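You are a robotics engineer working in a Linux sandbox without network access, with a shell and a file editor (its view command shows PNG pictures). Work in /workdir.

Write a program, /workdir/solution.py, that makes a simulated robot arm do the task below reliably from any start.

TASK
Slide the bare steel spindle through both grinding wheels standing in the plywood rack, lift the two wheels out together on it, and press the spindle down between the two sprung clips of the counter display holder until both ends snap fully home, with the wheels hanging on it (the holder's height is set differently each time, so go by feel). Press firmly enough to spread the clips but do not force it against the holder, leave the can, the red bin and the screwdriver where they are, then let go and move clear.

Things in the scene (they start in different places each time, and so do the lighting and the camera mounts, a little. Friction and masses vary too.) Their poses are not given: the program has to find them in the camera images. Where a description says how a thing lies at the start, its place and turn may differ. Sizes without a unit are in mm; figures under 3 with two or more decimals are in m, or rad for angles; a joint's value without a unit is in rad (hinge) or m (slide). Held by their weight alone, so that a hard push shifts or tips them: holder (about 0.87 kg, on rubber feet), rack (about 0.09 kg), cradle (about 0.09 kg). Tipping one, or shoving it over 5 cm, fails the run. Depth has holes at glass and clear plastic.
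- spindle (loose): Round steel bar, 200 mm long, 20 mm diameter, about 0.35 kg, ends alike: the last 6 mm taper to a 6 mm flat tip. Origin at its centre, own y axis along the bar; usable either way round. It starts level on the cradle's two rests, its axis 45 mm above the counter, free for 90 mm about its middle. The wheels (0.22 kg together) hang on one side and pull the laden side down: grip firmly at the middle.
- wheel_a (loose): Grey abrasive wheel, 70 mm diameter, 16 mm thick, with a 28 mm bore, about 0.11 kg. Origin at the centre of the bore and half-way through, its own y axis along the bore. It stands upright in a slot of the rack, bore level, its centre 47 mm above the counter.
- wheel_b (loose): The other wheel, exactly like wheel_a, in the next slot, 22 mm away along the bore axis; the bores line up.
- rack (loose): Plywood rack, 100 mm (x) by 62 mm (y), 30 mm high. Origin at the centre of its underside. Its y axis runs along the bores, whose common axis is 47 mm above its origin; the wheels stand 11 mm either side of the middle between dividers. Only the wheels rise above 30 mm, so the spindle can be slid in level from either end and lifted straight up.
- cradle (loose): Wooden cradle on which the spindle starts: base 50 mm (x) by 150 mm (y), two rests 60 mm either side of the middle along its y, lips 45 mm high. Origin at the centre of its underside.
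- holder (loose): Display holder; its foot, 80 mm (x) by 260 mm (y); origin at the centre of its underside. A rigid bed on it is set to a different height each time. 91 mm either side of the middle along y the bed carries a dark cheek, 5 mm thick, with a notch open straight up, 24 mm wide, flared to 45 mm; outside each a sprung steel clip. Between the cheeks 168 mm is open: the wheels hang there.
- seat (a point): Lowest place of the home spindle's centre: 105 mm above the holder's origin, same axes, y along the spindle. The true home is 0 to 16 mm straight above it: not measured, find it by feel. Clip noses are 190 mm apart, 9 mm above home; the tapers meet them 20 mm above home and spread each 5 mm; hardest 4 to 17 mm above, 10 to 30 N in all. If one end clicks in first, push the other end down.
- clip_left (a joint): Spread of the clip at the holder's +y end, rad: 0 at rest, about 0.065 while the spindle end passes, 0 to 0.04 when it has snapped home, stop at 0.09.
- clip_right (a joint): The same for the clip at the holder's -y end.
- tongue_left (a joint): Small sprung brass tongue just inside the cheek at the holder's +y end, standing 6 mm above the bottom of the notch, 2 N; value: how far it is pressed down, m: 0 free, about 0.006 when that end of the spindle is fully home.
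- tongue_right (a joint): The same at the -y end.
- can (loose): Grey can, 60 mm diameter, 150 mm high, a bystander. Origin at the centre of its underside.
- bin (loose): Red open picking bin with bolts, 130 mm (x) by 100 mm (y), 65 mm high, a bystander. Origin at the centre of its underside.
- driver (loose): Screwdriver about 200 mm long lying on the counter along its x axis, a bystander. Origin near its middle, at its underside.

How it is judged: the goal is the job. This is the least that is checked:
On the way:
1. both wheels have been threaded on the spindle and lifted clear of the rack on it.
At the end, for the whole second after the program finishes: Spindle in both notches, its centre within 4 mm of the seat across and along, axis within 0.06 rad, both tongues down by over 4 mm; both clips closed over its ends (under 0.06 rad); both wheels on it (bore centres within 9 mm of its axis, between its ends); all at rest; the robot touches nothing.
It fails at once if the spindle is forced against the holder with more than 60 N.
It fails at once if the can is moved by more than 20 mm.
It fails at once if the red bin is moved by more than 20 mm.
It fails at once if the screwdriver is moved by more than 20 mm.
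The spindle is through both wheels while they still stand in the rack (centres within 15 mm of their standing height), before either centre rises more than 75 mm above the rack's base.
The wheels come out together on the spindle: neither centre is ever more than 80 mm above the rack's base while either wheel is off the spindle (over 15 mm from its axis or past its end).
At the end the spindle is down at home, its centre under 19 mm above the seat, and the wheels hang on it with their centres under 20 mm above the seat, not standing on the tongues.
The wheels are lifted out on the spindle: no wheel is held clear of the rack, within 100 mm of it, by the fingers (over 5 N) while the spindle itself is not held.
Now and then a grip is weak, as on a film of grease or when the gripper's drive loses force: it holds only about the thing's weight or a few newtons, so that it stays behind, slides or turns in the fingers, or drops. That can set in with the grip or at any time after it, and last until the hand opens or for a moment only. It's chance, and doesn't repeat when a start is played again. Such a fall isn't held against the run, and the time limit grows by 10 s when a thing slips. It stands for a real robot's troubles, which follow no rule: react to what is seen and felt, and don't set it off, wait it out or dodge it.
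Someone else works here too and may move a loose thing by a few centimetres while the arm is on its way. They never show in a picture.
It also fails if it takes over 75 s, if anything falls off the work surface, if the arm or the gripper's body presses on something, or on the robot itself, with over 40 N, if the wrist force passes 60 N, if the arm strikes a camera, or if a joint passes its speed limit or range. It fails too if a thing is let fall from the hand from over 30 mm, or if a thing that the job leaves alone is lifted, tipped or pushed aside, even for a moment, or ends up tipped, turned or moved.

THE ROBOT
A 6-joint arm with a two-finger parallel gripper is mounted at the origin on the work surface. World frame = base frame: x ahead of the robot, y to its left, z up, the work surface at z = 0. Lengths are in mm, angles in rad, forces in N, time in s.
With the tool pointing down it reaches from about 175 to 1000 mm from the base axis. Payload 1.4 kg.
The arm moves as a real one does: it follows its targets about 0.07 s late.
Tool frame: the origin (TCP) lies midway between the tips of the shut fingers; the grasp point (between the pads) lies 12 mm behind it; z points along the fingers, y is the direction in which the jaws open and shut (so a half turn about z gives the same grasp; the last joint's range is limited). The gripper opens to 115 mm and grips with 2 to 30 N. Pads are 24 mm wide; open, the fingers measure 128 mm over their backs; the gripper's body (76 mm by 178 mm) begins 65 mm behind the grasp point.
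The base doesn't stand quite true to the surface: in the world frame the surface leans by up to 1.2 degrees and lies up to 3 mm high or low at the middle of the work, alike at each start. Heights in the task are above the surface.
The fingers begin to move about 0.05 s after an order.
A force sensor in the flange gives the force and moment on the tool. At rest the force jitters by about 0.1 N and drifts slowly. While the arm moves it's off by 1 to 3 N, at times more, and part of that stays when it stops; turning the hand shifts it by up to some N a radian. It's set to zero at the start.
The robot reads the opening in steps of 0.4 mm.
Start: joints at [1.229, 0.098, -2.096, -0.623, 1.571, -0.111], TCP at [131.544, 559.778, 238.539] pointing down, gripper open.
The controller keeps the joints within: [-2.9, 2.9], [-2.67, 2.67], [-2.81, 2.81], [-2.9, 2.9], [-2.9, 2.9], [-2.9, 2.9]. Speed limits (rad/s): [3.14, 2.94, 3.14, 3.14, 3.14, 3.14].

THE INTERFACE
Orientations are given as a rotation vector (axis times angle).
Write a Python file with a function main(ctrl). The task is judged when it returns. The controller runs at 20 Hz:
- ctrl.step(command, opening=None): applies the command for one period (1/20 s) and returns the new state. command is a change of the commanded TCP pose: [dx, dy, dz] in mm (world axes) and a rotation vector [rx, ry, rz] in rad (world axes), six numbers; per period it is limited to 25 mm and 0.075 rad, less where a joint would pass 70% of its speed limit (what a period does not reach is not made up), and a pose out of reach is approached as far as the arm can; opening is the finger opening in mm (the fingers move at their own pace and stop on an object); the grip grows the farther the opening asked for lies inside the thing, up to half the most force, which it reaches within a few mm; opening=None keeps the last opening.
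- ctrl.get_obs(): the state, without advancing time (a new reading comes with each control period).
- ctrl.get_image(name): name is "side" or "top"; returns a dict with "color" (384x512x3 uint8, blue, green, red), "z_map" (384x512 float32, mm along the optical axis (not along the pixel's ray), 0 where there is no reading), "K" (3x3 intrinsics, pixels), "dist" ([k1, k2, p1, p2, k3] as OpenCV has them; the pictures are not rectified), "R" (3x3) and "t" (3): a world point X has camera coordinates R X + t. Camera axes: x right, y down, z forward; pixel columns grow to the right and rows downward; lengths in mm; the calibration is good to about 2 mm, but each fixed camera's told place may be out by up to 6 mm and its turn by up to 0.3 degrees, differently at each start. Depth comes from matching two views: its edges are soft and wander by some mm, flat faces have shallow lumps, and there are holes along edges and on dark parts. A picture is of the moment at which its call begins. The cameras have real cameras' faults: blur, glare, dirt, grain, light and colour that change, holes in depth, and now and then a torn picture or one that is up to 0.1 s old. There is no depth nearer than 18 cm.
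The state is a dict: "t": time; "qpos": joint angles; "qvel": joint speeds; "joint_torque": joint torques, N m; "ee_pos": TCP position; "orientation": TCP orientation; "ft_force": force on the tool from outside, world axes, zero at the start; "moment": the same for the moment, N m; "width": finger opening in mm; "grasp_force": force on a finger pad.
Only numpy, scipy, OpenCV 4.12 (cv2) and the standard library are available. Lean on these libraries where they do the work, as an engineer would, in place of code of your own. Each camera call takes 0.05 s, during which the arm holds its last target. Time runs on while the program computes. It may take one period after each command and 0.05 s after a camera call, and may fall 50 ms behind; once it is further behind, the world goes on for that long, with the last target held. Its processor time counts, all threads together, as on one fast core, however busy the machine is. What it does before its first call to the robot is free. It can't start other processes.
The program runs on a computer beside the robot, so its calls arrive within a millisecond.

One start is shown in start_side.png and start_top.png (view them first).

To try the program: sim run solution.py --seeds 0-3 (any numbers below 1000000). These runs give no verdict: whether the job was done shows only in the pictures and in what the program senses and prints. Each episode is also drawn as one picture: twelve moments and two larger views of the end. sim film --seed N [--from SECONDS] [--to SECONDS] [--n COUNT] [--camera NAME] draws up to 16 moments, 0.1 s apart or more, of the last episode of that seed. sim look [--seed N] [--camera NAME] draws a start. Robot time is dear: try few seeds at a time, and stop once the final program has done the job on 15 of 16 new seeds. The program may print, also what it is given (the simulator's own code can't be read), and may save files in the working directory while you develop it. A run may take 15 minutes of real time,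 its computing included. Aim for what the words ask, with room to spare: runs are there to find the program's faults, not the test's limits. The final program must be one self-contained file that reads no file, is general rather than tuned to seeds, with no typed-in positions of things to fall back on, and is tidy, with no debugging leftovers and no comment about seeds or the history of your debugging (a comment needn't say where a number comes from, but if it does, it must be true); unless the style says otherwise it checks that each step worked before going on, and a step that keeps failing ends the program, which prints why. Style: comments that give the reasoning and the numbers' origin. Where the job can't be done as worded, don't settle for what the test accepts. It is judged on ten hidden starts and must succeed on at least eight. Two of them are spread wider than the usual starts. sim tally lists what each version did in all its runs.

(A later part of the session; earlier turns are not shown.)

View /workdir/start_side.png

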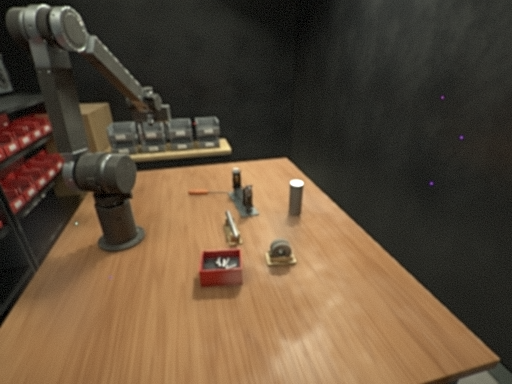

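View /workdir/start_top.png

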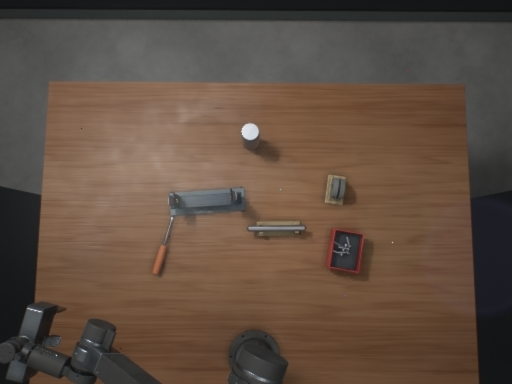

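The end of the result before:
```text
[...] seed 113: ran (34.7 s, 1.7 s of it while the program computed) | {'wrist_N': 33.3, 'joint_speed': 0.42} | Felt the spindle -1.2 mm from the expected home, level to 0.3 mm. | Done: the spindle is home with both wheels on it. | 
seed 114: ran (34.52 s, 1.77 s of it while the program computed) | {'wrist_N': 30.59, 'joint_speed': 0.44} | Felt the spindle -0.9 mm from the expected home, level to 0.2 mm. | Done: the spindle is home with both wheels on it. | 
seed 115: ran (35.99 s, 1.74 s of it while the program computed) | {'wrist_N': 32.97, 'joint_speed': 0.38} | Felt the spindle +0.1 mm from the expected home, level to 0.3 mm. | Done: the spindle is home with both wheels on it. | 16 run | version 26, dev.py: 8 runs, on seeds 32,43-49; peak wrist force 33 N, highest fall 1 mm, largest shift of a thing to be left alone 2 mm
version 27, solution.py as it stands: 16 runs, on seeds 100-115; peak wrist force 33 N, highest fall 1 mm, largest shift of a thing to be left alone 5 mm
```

```bash
cd /workdir; ls pics | grep _10 | head -30; grep -n -A8 "104" final.txt | head -40; cat solution.py
```

```text
film_34_10.png
film_96_100.png
film_96_101.png
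film_96_102.png
film_96_103.png
film_96_104.png
film_96_105.png
film_96_106.png
film_96_107.png
film_96_108.png
film_96_109.png
21:seed 104: ran (25.97 s, 2.37 s of it while the program computed)
22-  peaks (forces smoothed over 0.04 s; joint_speed as a share of its limit): {'wrist_N': 5.53, 'joint_speed': 0.44}
23-  printed:
24-    Stopped: the spindle could not be threaded: it catches, or there is no room beside the rack
25-seed 105: ran (39.0 s, 1.9 s of it while the program computed)
26-  peaks (forces smoothed over 0.04 s; joint_speed as a share of its limit): {'wrist_N': 31.42, 'joint_speed': 0.38}; upsets: ['holder was moved 29 mm at 19.0 s']
27-  printed:
28-    Felt the spindle +0.7 mm from the expected home, level to 0.2 mm.
29-    Done: the spindle is home with both wheels on it.
--
84:seed 104 drawn, picture: /workdir/pics/film_96_104.png
85-seed 105 drawn, picture: /workdir/pics/film_96_105.png
86-seed 106 drawn, picture: /workdir/pics/film_96_106.png
87-seed 107 drawn, picture: /workdir/pics/film_96_107.png
88-seed 108 drawn, picture: /workdir/pics/film_96_108.png
89-seed 109 drawn, picture: /workdir/pics/film_96_109.png
90-seed 110 drawn, picture: /workdir/pics/film_96_110.png
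91-seed 111 drawn, picture: /workdir/pics/film_96_111.png
92-seed 112 drawn, picture: /workdir/pics/film_96_112.png
"""Thread the spindle through both grinding wheels and press it into the display holder.

Parts are found in the top camera: roughly by their shape in depth, then finely by their grey outline
against the wood. The camera's mounting error is taken out by letting it look at the gripper. Every step
is checked by sight or feel; after a setback the spindle is put down, found again and gripped anew.

Units are mm, rad, N and s. Poses are in the counter's frame: the robot's frame, levelled so that the
counter is z = 0. Each part's own x axis here runs along the spindle, and so does the hand's.
"""
import itertools
from collections import deque
from typing import NamedTuple

import cv2
import numpy as np
from scipy.ndimage import map_coordinates
from scipy.optimize import approx_fprime, least_squares
from scipy.spatial.transform import Rotation
from scipy.special import expit

PERIOD = 0.05
UP = np.array([0.0, 0.0, 1.0])

# Sizes from the task's description.
RADIUS = 10.0             # of the spindle
CRADLE_Z = 45.0           # the spindle's axis on the cradle
BORE_Z = 47.0             # the bores' axis in the rack
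HOME_RANGE = (105.0, 121.0)
TIP = 12.0                # fingertips below the grasp point

# Sizes measured in depth pictures.
BODY_TOP = 157.0          # top of the gripper's body above the grasp point
HOME_OVER_BED = 70.0      # beds were seen 35 to 51 high, and homes are given as 105 to 121
TALLEST = 160.0           # can and clips reach 150, so whatever is higher belongs to the robot

SENSOR_ARM = 0.19         # m from the force sensor down to the spindle: measured moment over side force

TRAVEL_Z = 185.0          # fingertips and bare spindle pass over everything
LADEN_Z = 205.0           # the same for the wheels, which hang 39 below the axis
WHEELS_OUT = 38.0         # hand to the pair's middle: half a pad (12), half the pair (19), 7 to spare
# The pads were seen to give way at about 0.16 N m of twist, and the wheels make 0.08. Gripping this far
# towards their end, with the spindle's middle still between the pads, lets its own weight cancel 0.034.
GRIP_SHIFT = 10.0
ENTRY = 132.0             # spindle's centre to the rack's middle with the tip 13 short of the first wheel
OPEN = 70.0               # 25 to spare on each side of the spindle, and narrow enough to miss its neighbours
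NARROW = 44.0             # 12 to spare on each side, where room is scarce
PRESS = 32.0              # the clips need up to 30; 60 is too much
ATTEMPTS = 5              # each setback costs 6 to 15 s, so more would not fit in the time

# The height map covers the counter in front of the robot in cells about one pixel large.
CELL = 4.0
MAP_MIN = np.array([120.0, -620.0])
MAP_SHAPE = (220, 310)
MAP_MIDDLE = np.append(MAP_MIN + np.array(MAP_SHAPE) * CELL / 2, 0.0)


class Setback(Exception):
    """A step went wrong in a way that a fresh look and a fresh grip may mend."""


class Failure(Exception):
    """The job cannot be finished."""


class Pose(NamedTuple):
    """A place, the heading of the x axis and that axis's slope (positive: the +x end is higher)."""
    p: np.ndarray
    yaw: float = 0.0
    pitch: float = 0.0

    @property
    def rotation(self):
        return Rotation.from_euler('ZY', [self.yaw, -self.pitch])

    def place(self, points):
        return self.rotation.apply(points) + self.p

    def local(self, points):
        return (points - self.p) @ self.rotation.as_matrix()

    def moved(self, x=0.0, y=0.0, z=0.0):
        return self._replace(p=self.place([x, y, z]))

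    def at(self, z):
        return self._replace(p=np.append(self.p[:2], z))

    def raised(self, dz):
        return self.at(self.p[2] + dz)

    def facing(self, yaw):
        """The same pose of an end-for-end symmetric part, described with the heading nearest to yaw."""
        half_turns = round((yaw - self.yaw) / np.pi)
        return Pose(self.p, self.yaw + half_turns * np.pi, self.pitch * (-1) ** (half_turns % 2))

    def agrees(self, other, tolerance):
        """Whether two poses of such a part lie within tolerance, a turn counting at an arm of 60 mm."""
        other = other.facing(self.yaw)
        return max(np.linalg.norm(other.p - self.p), 60 * abs(other.yaw - self.yaw),
                   60 * abs(other.pitch - self.pitch)) < tolerance


# ---------------------------------------------------------------------------------------------- models

def box(x, y, z):
    return np.array(list(itertools.product(x, y, z)), float)


def rings(*sections):
    """Points of a convex body turned about x, from (x, radius) pairs."""
    a = np.linspace(0, 2 * np.pi, 24, endpoint=False)
    return np.vstack([np.c_[np.full_like(a, x), r * np.cos(a), r * np.sin(a)] for x, r in sections])


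def racked_wheel(x):
    """The part of a wheel that shows above the rack's dividers."""
    points = rings((x - 8, 35), (x + 8, 35)) + BORE_Z * UP
    return points[points[:, 2] > 28]


# Outline models: one list of convex solids for each material, later ones hiding earlier ones.
# Sizes that the description does not give were measured in depth pictures.
SPINDLE = [[rings((-100, 3), (-94, RADIUS), (94, RADIUS), (100, 3))]]
RACK = [[box((-31, 31), (-50, 50), (0, 10))], [racked_wheel(-11), racked_wheel(11)]]
HOLDER = [[box((-130, 130), (-40, 40), (2, 8)), box((-112, 112), (-20, 20), (8, 43))]]
BODY = [[box((-21, 21), (-88, 88), (88, BODY_TOP))]]
# The holder's cheeks and clips are too dark and thin to show their colour, so their outline is not used.
POSTS = [box((s * 88, s * 108), (-22, 22), (40, 145)) for s in (-1, 1)]


# Search templates: given the distances from a part's middle along and across, each returns the value
# expected in the map and whether that cell counts.
def foot_template(along, across):
    return 1.0 * ((along < 130) & (across < 40)), (along < 142) & (across < 52)


def rack_template(along, across):
    height = np.select([(along < 19) & (across < 35), (along < 31) & (across < 50)],
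                       [BORE_Z + np.sqrt((35 ** 2 - across ** 2).clip(0)), 15])
    return height, (along < 44) & (across < 60)


def ridge_template(along, across):
    flanks = (along < 100) & (across > 15) & (across < 26)
    return 1.0 * ((along < 100) & (across < 9)), (along < 112) & (across < 9) | flanks


# ---------------------------------------------------------------------------------------------- vision

def disc(radius):
    return cv2.getStructuringElement(cv2.MORPH_ELLIPSE, (2 * radius + 1,) * 2)


def grow(mask, radius):
    return cv2.dilate(mask.astype(np.uint8), disc(radius)) > 0


def away_from(hand):
    """The map's cells that are out of reach of the hand and of what it holds."""
    return np.linalg.norm(np.dstack(np.indices(MAP_SHAPE)) * CELL + MAP_MIN - hand.p[:2], axis=2) > 125


def mean_depth(shots):
    """Average of the readings near each pixel's median, so that a torn picture drops out; NaN in holes."""
    z = np.sort([shot['z_map'] for shot in shots], axis=0)
    seen = (z > 0).sum(0)
    median = np.take_along_axis(z, (len(z) - 1 - seen // 2)[None], 0)
    good = (z > 0) & (abs(z - median) < 15)
    return np.where(2 * seen >= len(z), (z * good).sum(0) / good.sum(0).clip(1), np.nan)


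def search(values, template, near=None):
    """Best match of a template in a map with NaN where unseen, everywhere or near a former pose.

    Returns None unless the squared misfit is well under that of bare counter (which scores 1)."""
    margin = 38    # cells: half the largest template's diagonal
    if near is None:
        cell, reach, yaws = np.array(MAP_SHAPE) // 2, max(MAP_SHAPE), np.radians(np.arange(0, 180, 6))
    else:          # a thing may have been pushed by a few centimetres and turned a little
        cell, reach = ((near.p[:2] - MAP_MIN) / CELL).astype(int), 16
        yaws = near.yaw + np.radians(np.arange(-20, 21, 5))
    lo, hi = (cell - reach - margin).clip(0), cell + reach + margin + 1
    values = values[lo[0]:hi[0], lo[1]:hi[1]]
    window = (abs(np.dstack(np.indices(values.shape)) + lo - cell) <= reach).all(2)
    seen, values = np.isfinite(values).astype(np.float32), np.nan_to_num(values).astype(np.float32)
    x, y = (np.indices((2 * margin + 1,) * 2) - margin) * CELL

    def total(image, kernel):
        return cv2.filter2D(image, -1, kernel.astype(np.float32), borderType=cv2.BORDER_CONSTANT)

    # The hand may hide much of a part near its former pose; elsewhere a hidden area must never pass for it.
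    unseen_cost = 0.5 if near else 0.8
    best, best_cost = None, 0.68
    for yaw in yaws:
        c, s = np.cos(yaw), np.sin(yaw)
        want, counts = template(abs(c * x + s * y), abs(c * y - s * x))
        want = want * counts
        misfit = total(values ** 2, counts) - 2 * total(values, want) + (1 - unseen_cost) * total(seen, want ** 2)
        cost = misfit / (want ** 2).sum() + unseen_cost
        cell = np.unravel_index(np.where(window, cost, np.inf).argmin(), cost.shape)
        if cost[cell] < best_cost:
            best, best_cost = Pose(np.append(MAP_MIN + (lo + cell) * CELL, 0.0), yaw), cost[cell]
    return best


class Camera:
    """A fixed camera whose pose is corrected so that the counter it sees is z = 0."""

    def __init__(self, shots):
        self.K, self.dist, self.R, self.t = (shots[0][key] for key in ('K', 'dist', 'R', 't'))
        v, u = np.indices(shots[0]['z_map'].shape, dtype=np.float32)
        xy = cv2.undistortPoints(np.dstack([u, v]).reshape(-1, 1, 2), self.K, self.dist)
        self.rays = np.dstack([xy.reshape(*u.shape, 2), np.ones_like(u)])
        p = self.points(mean_depth(shots))[::2, ::2].reshape(-1, 3) - MAP_MIDDLE
        p = p[(abs(p) < [300, 500, 30]).all(1)]
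        basis, flat = np.c_[p[:, :2], np.ones(len(p))], np.ones(len(p), bool)
        for band in (12, 7, 5, 5):
            plane = np.linalg.lstsq(basis[flat], p[flat, 2], rcond=None)[0]
            flat = abs(basis @ plane - p[:, 2]) < band
        self.lean = np.array([plane[1], -plane[0], 0.0])
        level = Rotation.from_rotvec(self.lean).as_matrix()
        self.t = self.t + self.R @ (MAP_MIDDLE + plane[2] * UP - level @ MAP_MIDDLE)
        self.R = self.R @ level

    def points(self, depth):
        return (self.rays * depth[..., None] - self.t) @ self.R

    def project(self, points):
        return cv2.projectPoints(points, cv2.Rodrigues(self.R)[0], self.t, self.K, self.dist)[0][:, 0]


class View:
    """A few pictures of a still scene, averaged."""

    def __init__(self, camera, shots):
        self.camera = camera
        self.cloud = points = camera.points(mean_depth(shots))
        self.z = points[..., 2]
        self.points = points[np.isfinite(self.z)]
        # Blue over red hardly changes with brightness or shadow: scaled, wood is 0 and grey is about 1.
        colour = np.mean([shot['color'] for shot in shots], axis=0, dtype=np.float32)
        self.brightness = np.log(colour.mean(2) + 3)
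        ratio = np.log((colour[..., 0] + 3) / (colour[..., 2] + 3))
        self.grey = (1 - ratio / np.median(ratio[abs(self.z) < 5])).clip(-0.2, 1.2)

        # Maps as seen from straight above, without the robot; the highest point in a cell is written last.
        cells = np.round((points[..., :2] - MAP_MIN) / CELL)
        use = ((cells >= 0) & (cells < MAP_SHAPE)).all(2) & ~grow(self.z > TALLEST + 5, 2)
        order = np.argsort(self.z[use])
        cells = tuple(cells[use][order].astype(int).T)
        self.heights, self.greys = np.full((2, *MAP_SHAPE), np.nan, np.float32)
        self.heights[cells], self.greys[cells] = self.z[use][order], self.grey[use][order]

    def plates(self):
        """Map of low grey things. Above 60 mm nothing counts, so that what is over the holder cannot mislead."""
        return np.where(self.heights < 60, (self.heights > 3) & (self.greys > 0.6), np.nan)

    def ridges(self):
        """Map of grey things that stand out from their surroundings and are under 36 mm wide."""
        filled = cv2.morphologyEx(np.nan_to_num(self.heights), cv2.MORPH_CLOSE, disc(1))
        ridge = (cv2.morphologyEx(filled, cv2.MORPH_TOPHAT, disc(4)) > 10) & (self.greys > 0.55)
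        return np.where(np.isfinite(self.heights), ridge, np.nan)

    def cover(self, model, pose, pixels, swell=0.0):
        """How much of each pixel each material covers, with edges as soft as the camera's."""
        layers = []
        for solids in model:
            bare = 1.0
            for solid in solids:
                hull = cv2.convexHull(self.camera.project(pose.place(solid)).astype(np.float32))[:, 0]
                side = np.roll(hull, -1, 0) - hull
                normal = side[:, ::-1] * [1, -1] / np.linalg.norm(side, axis=1, keepdims=True)
                outside = (pixels @ normal.T - (hull * normal).sum(1)).max(-1)
                bare = bare * expit((outside - swell) / 0.5)
            layers = [layer * bare for layer in layers] + [1 - bare]
        return np.array(layers)

    def fit(self, model, guess, ignore=(), turn_free=True):
        """Shift and turn a model until its outline matches the greyness picture.

        Returns the pose and the share of the outline that could be used."""
        solids = guess.place(np.vstack(sum(model, [])))
        corners = self.camera.project(solids)
        lo, hi = (corners.min(0) - 12).clip(0).astype(int), (corners.max(0) + 12).clip(0).astype(int)
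        grey, z = (image[lo[1]:hi[1], lo[0]:hi[0]] for image in (self.grey, self.z))
        if grey.size == 0:
            return guess, 0.0
        pixels = np.dstack(np.indices(grey.shape)[::-1]) + lo
        hidden = grow(z > solids[:, 2].max() + 60, 2)
        # Unknowns: x, y, turn (as mm at a 100 mm arm) and a swelling of the outline in pixels, which
< truncated lines 320-723 >
... [1, 0, 1], 0.0, seen.pitch - hand.pitch)

    def room(self, side):
        """Clearance of the spindle and the hand when threading along the rack's x axis (1) or against it."""
        def distance(height, behind, half_width):
            tall = cv2.medianBlur((self.heights > height).astype(np.uint8), 3)
            p = self.rack.pose.local(np.insert(np.argwhere(tall) * CELL + MAP_MIN, 2, 0, axis=1))
            p = p[np.hypot(p[:, 0], p[:, 1]) > 65]    # not the rack itself
            x = -side * p[:, 0]
            gaps = np.hypot(np.maximum(-x, x - behind).clip(0), (abs(p[:, 1]) - half_width).clip(0))
            return gaps.min(initial=np.inf)
        # The fingertips pass 35 mm above the counter, the gripper's body 112 mm.
        return min(distance(27, ENTRY + 100, RADIUS), distance(27, ENTRY + 12, 20), distance(100, ENTRY + 55, 89))

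    def plan_entry(self, yaw):
        """Choose how to thread, for a hand now at yaw: along the rack's x axis (1) or against it, the
        hand's heading there, and the end of the spindle (1 or -1) that goes first."""
        # Given room, come from the right: there the forearm does not hide the rack.
        way = 1 if self.room(1) >= min(self.room(-1), 20) else -1
        heading = Arm.reachable(self.rack.pose.moved(-way * ENTRY), yaw).yaw
        return way, heading, way * round(np.cos(heading - self.rack.pose.yaw))

    def wheels_in_rack(self):
        """Whether the wheels on the lying spindle still stand in their slots."""
        return np.linalg.norm(self.rack.pose.local(self.spindle.place([self.wheels, 0, 0])) - BORE_Z * UP) < 15

    def turn_spindle(self, spindle):
        """Adopt another description of the lying spindle's pose, which may be the other way round."""
        if self.wheels is not None and np.cos(spindle.yaw - self.spindle.yaw) < 0:
            self.wheels = -self.wheels
        self.spindle = spindle

    def beside_wheels(self, x, gap):
        """The place along the spindle nearest to x, counted towards the wheels, that is gap from their middle."""
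        return np.sign(self.wheels) * min(x, abs(self.wheels) - gap)

    # ---- steps

    def pick_up(self):
        """Grip the spindle where it lies, square in the fingers."""
        arm = self.arm
        self.turn_spindle(arm.reachable(self.spindle, arm.target.yaw))
        on_cradle = self.wheels is None and self.spindle.p[2] == CRADLE_Z
        if self.wheels is None:
            grasp = self.spindle.moved(GRIP_SHIFT * self.plan_entry(self.spindle.yaw)[2])
        else:
            # A fallen spindle slopes, which brings the fingertips down beside the rack: they need more room.
            grasp = self.spindle.moved(self.beside_wheels(GRIP_SHIFT, WHEELS_OUT + 12 * self.wheels_in_rack()))
        arm.travel(grasp.raised(50), TRAVEL_Z, OPEN if on_cradle else NARROW)
        if on_cradle:
            seen = self.look().spindle(self.spindle)[0]
            if seen and not Pose(seen.at(CRADLE_Z).p, seen.yaw).agrees(self.spindle, 7):
                raise Setback('the spindle is not where it was')
            self.cradle = self.spindle
        # On the bare counter the fingertips stop 3 mm short of it; the pads still reach past the axis.
        arm.descend(grasp.at(max(grasp.p[2], TIP + 3 + 12 * abs(grasp.pitch))))
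        arm.rest(0.15)
        arm.rest(0.55, opening=0)
        if abs(arm.state['width'] - 2 * RADIUS) > 3:
            raise Setback('the fingers did not close on the spindle')
        arm.holding = True
        self.grip, self.grip_unsure = Pose(arm.pose().local(self.spindle.p) * [1, 0, 1]), self.wheels is not None

    def lift_bare(self):
        """Lift the bare spindle clear and see that it has come up true."""
        arm = self.arm
        for end in (-1, 1):    # if it fell with a tip in a bore, draw that out first
            tip = self.spindle.moved(100 * end)
            if np.linalg.norm(self.rack.pose.local(tip.p) - BORE_Z * UP) < 30:
                level = Pose(tip.at(BORE_Z).p, tip.yaw).moved(-100 * end)
                self.spindle = level.moved(-55 * end)
                arm.move(self.hand_for(level), self.hand_for(self.spindle), speed=60)
        arm.move(self.hand_for(self.spindle.raised(35)._replace(pitch=0.0)), speed=120, accel=600)
        view = self.look()
        self.rack.locate(view)
        if self.slipped(view):
            raise Setback('the spindle slipped as it was lifted')

    def threaded(self, side):
        """The hand's pose with the spindle's end `side` through the racked wheels; notes their place on it."""
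        self.wheels = side * WHEELS_OUT - self.grip.p[0]
        return self.hand_for(self.rack.pose.facing(self.arm.target.yaw).moved(-self.wheels, 0, BORE_Z))

    def thread(self):
        """Slide the spindle through both bores."""
        arm = self.arm
        nudge = np.zeros(3)
        for _ in range(4):
            way, heading, side = self.plan_entry(arm.target.yaw)

            def entry():
                return self.hand_for(self.rack.pose.facing(heading).moved(-side * ENTRY, 0, BORE_Z)).moved(*nudge)

            view = self.approach(self.rack, lambda: entry().raised(65), TRAVEL_Z)
            self.holder.locate(view)
            if self.slipped(view):
                raise Setback('the spindle slipped on the way to the rack')
            if self.room(way) < 2:
                continue
            arm.descend(entry())
            view = self.look()
            if self.slipped(view):
                raise Setback('the spindle slipped on the way to the rack')
            self.rack.locate(view)
            if self.rack.doubted or not entry().agrees(arm.target, 4):
                continue
            # The rack weighs only 3 N with its wheels, so a push of 1 N must stop the hand. That shows best
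            # as a moment: 1 N at the tip makes 0.2 N m, several times the moment's error in motion.
            start, free = arm.target, arm.rest(0.15)
            if arm.move(self.threaded(side).moved(*nudge), speed=80,
                        until=lambda: np.linalg.norm((arm.wrench() - free)[1, :2]) > 0.2):
                return
            # The tip's taper pushes towards the middle of the bore: aim 2 mm that way next time.
            self.wheels = None
            push = (arm.rest(0.2) - free)[0] * [0, 1, 1]
            nudge += 2 * push / max(np.linalg.norm(push), 0.6)
            arm.move(start, speed=120)
            self.look_clear(self.rack, TRAVEL_Z)
        raise Failure('the spindle could not be threaded: it catches, or there is no room beside the rack')

    def lift_from_rack(self):
        """Raise the wheels a little way in their slots, where they can be set back if the grip fails."""
        arm = self.arm
        start, bare = arm.target, arm.rest(0.3)
        arm.move(start.raised(18), speed=60)
        self.load = arm.rest(0.4)
        # The pair weighs 2.2 N. If the spindle turns in a weak grip, much of that stays on the rack.
        if (bare - self.load)[0, 2] < 1.4 or self.slipped(self.look(0.05)):
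            arm.move(start, speed=60)
            arm.release()
            raise Setback('the wheels did not come up on the spindle')

    def lift_fallen(self):
        """Take up a spindle that lies with the wheels on it: level it about them, then lift."""
        arm = self.arm
        level = Pose(self.spindle.place([self.wheels, 0, 0]), self.spindle.yaw).moved(-self.wheels)
        if self.wheels_in_rack():
            arm.move(self.hand_for(level.at(BORE_Z)), self.threaded(np.sign(self.wheels)), speed=50)
            self.lift_from_rack()
            return
        arm.move(self.hand_for(level.raised(25)), speed=60)
        self.load = arm.rest(0.3)
        if abs(self.wheels) > 56:    # their outer face must stay well inside the tongue, at 84
            self.gather_wheels()

    def gather_wheels(self):
        """Raise the laden end until the wheels slide back against the fingers, clear of the cheeks."""
        arm = self.arm
        level = self.held().at(LADEN_Z + 30)._replace(pitch=0.0)
        arm.move(self.hand_for(level))
        arm.move(self.hand_for(level._replace(pitch=0.6 * np.sign(self.wheels))))
        arm.rest(0.5)
        arm.move(self.hand_for(level))
        self.wheels = np.copysign(31, self.wheels) - self.grip.p[0]
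        self.load = arm.rest(0.3)

    def keep_level(self, view):
        """If the laden spindle has turned in the fingers, or may have, turn the hand until it is level."""
        if self.grip_unsure:
            self.measure_grip(view)
        elif not self.slipped(view):
            return
        spindle, self.grip_unsure = self.held(), False
        self.arm.move(self.hand_for(spindle._replace(pitch=0.0)))
        self.load = self.arm.rest(0.3)    # turning the hand shifts the sensor's zero
        if np.sign(self.wheels) * spindle.pitch < -0.2:    # steep enough for the wheels to have slid out
            self.gather_wheels()

    def seat(self):
        """Carry the laden spindle to the holder, press it down until it stops, and let go."""
        arm = self.arm
        heading = arm.reachable(self.holder.pose, arm.target.yaw).yaw

        def over(height):
            return self.hand_for(self.holder.pose.facing(heading).at(height))

        def back_off():
            arm.move(arm.target.at(LADEN_Z), speed=120)
            self.keep_level(self.look())
            self.look_clear(self.holder, LADEN_Z)

        view = self.approach(self.holder, lambda: over(LADEN_Z), LADEN_Z)
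        change = arm.rest(0.2) - self.load
        if change[0, 2] > 1.5:
            self.wheels = None
            raise Setback('the wheels came off the spindle')
        self.keep_level(view)
        if not over(LADEN_Z).agrees(arm.target, 3):
            arm.move(over(LADEN_Z))
        # A last look from just over the clips, in case the holder was moved during the descent.
        arm.descend(over(self.home + 42))
        self.holder.locate(self.look(0.1))
        if self.holder.doubted or not over(self.home + 42).agrees(arm.target, 5):
            back_off()
            raise Setback('the holder has been moved')
        # Both tapers meet the clips about 20 mm above home. If only one end lands on something, the spindle
        # just turns in the fingers and the force stays low.
        arm.move(over(self.home + 35), speed=60)
        home, free = over(self.home).p[2], arm.rest(0.5)
        height, force = arm.press(free, 5, home + 13, 12, steer_along=True, yield_across=True)
        if force < 5 or height > home + 27:
            # Next time start from where the hand was steered to, and 3 mm further from the end that rode up.
            steered, slope = self.holder.pose.facing(heading).local(self.held().p)[0], self.grip.pitch
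            self.grip_unsure = True
            back_off()
            self.grip = self.grip.moved(np.clip(40 * (self.grip.pitch - slope), -3, 3) - steered)
            raise Setback('the spindle missed the clips')
        # From here the hand keeps its place along the spindle, or the end that clicks first would draw it
        # off centre. Across, the notches still guide it.
        centred = arm.pose()
        arm.press(free, PRESS, home - 8, 22, yield_across=True)    # confirm() checks the result
        self.spindle, self.in_holder = self.held(), True
        arm.release(centred)

    def confirm(self):
        """Press on the spindle with the shut fingertips, which cannot slip as a grip can, and feel its height.

        An end that hangs on its clip is at least 9 mm high: over the 65 mm between the two touches that
        makes 3 mm of slope, and with both ends hanging the middle is 9 mm too high."""
        arm = self.arm
        self.turn_spindle(arm.reachable(self.holder.pose, arm.target.yaw))
        middle, bare_end = self.beside_wheels(0, WHEELS_OUT), -65 * np.sign(self.wheels)
        home = self.home + RADIUS + TIP
        above = self.spindle.at(home + 30)
        if np.linalg.norm(arm.target.p[:2] - above.p[:2]) > 40 or abs(arm.target.yaw - above.yaw) > 0.1:
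            arm.travel(above.moved(middle).at(LADEN_Z), LADEN_Z)
        arm.move(above.moved(middle))
        arm.rest(0.3, opening=0)
        for _ in range(3):
            heights = []
            for x, force in ((middle, PRESS - 2), (bare_end, PRESS / 2)):
                arm.move(above.moved(x))
                height, felt = arm.press(arm.rest(0.2), force, home - 8, 35)
                if felt < force:
                    raise Setback('the spindle is not in the holder')
                heights.append(height)
                above = above.at(height + 10)
                arm.move(above.moved(x))
            if heights[0] < home + 5 and abs(heights[0] - heights[1]) < 1.5:
                print(f'Felt the spindle {heights[0] - home:+.1f} mm from the expected home, '
                      f'level to {abs(heights[0] - heights[1]):.1f} mm.')
                return
        raise Failure('the spindle does not go home')

    def put_back(self):
        """Lay the bare spindle on its cradle, so that it can be gripped anew."""
        arm = self.arm
        arm.travel(self.hand_for(arm.reachable(self.cradle, arm.target.yaw).raised(25)), TRAVEL_Z)
        arm.press(arm.rest(0.25), 5, CRADLE_Z - 15, 30, yield_across=True)    # 5 N: more than its weight
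        arm.release()

    def attempt(self):
        """Carry on from whatever state things are in."""
        arm = self.arm
        if not arm.holding and not self.in_holder:
            self.pick_up()
            if self.wheels is None:
                self.lift_bare()
                self.thread()
                self.lift_from_rack()
            else:
                self.lift_fallen()
        if arm.holding:
            self.seat()
        self.confirm()

    def recover(self):
        """Get back to a known state. A laden spindle that is still held stays in the hand."""
        arm = self.arm
        if arm.holding and self.wheels is None:
            self.put_back()
        if not arm.holding:
            arm.rest(0.3, opening=max(NARROW, arm.state['width']))
            self.survey()

    def run(self):
        self.register()
        setback = None
        for _ in range(ATTEMPTS):
            try:
                if setback:
                    self.recover()
                self.attempt()
                break
            except Setback as reason:
                print('Setback:', reason)
                setback = reason
        else:
            raise Failure(f'too many setbacks, the last: {setback}')
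        self.survey()
        if not self.in_holder:
            raise Failure('the spindle felt home, but it is not seen there with both wheels')
        print('Done: the spindle is home with both wheels on it.')


def main(ctrl):
    try:
        Job(ctrl).run()
    except (Failure, Setback) as reason:
        print('Stopped:', reason)
```

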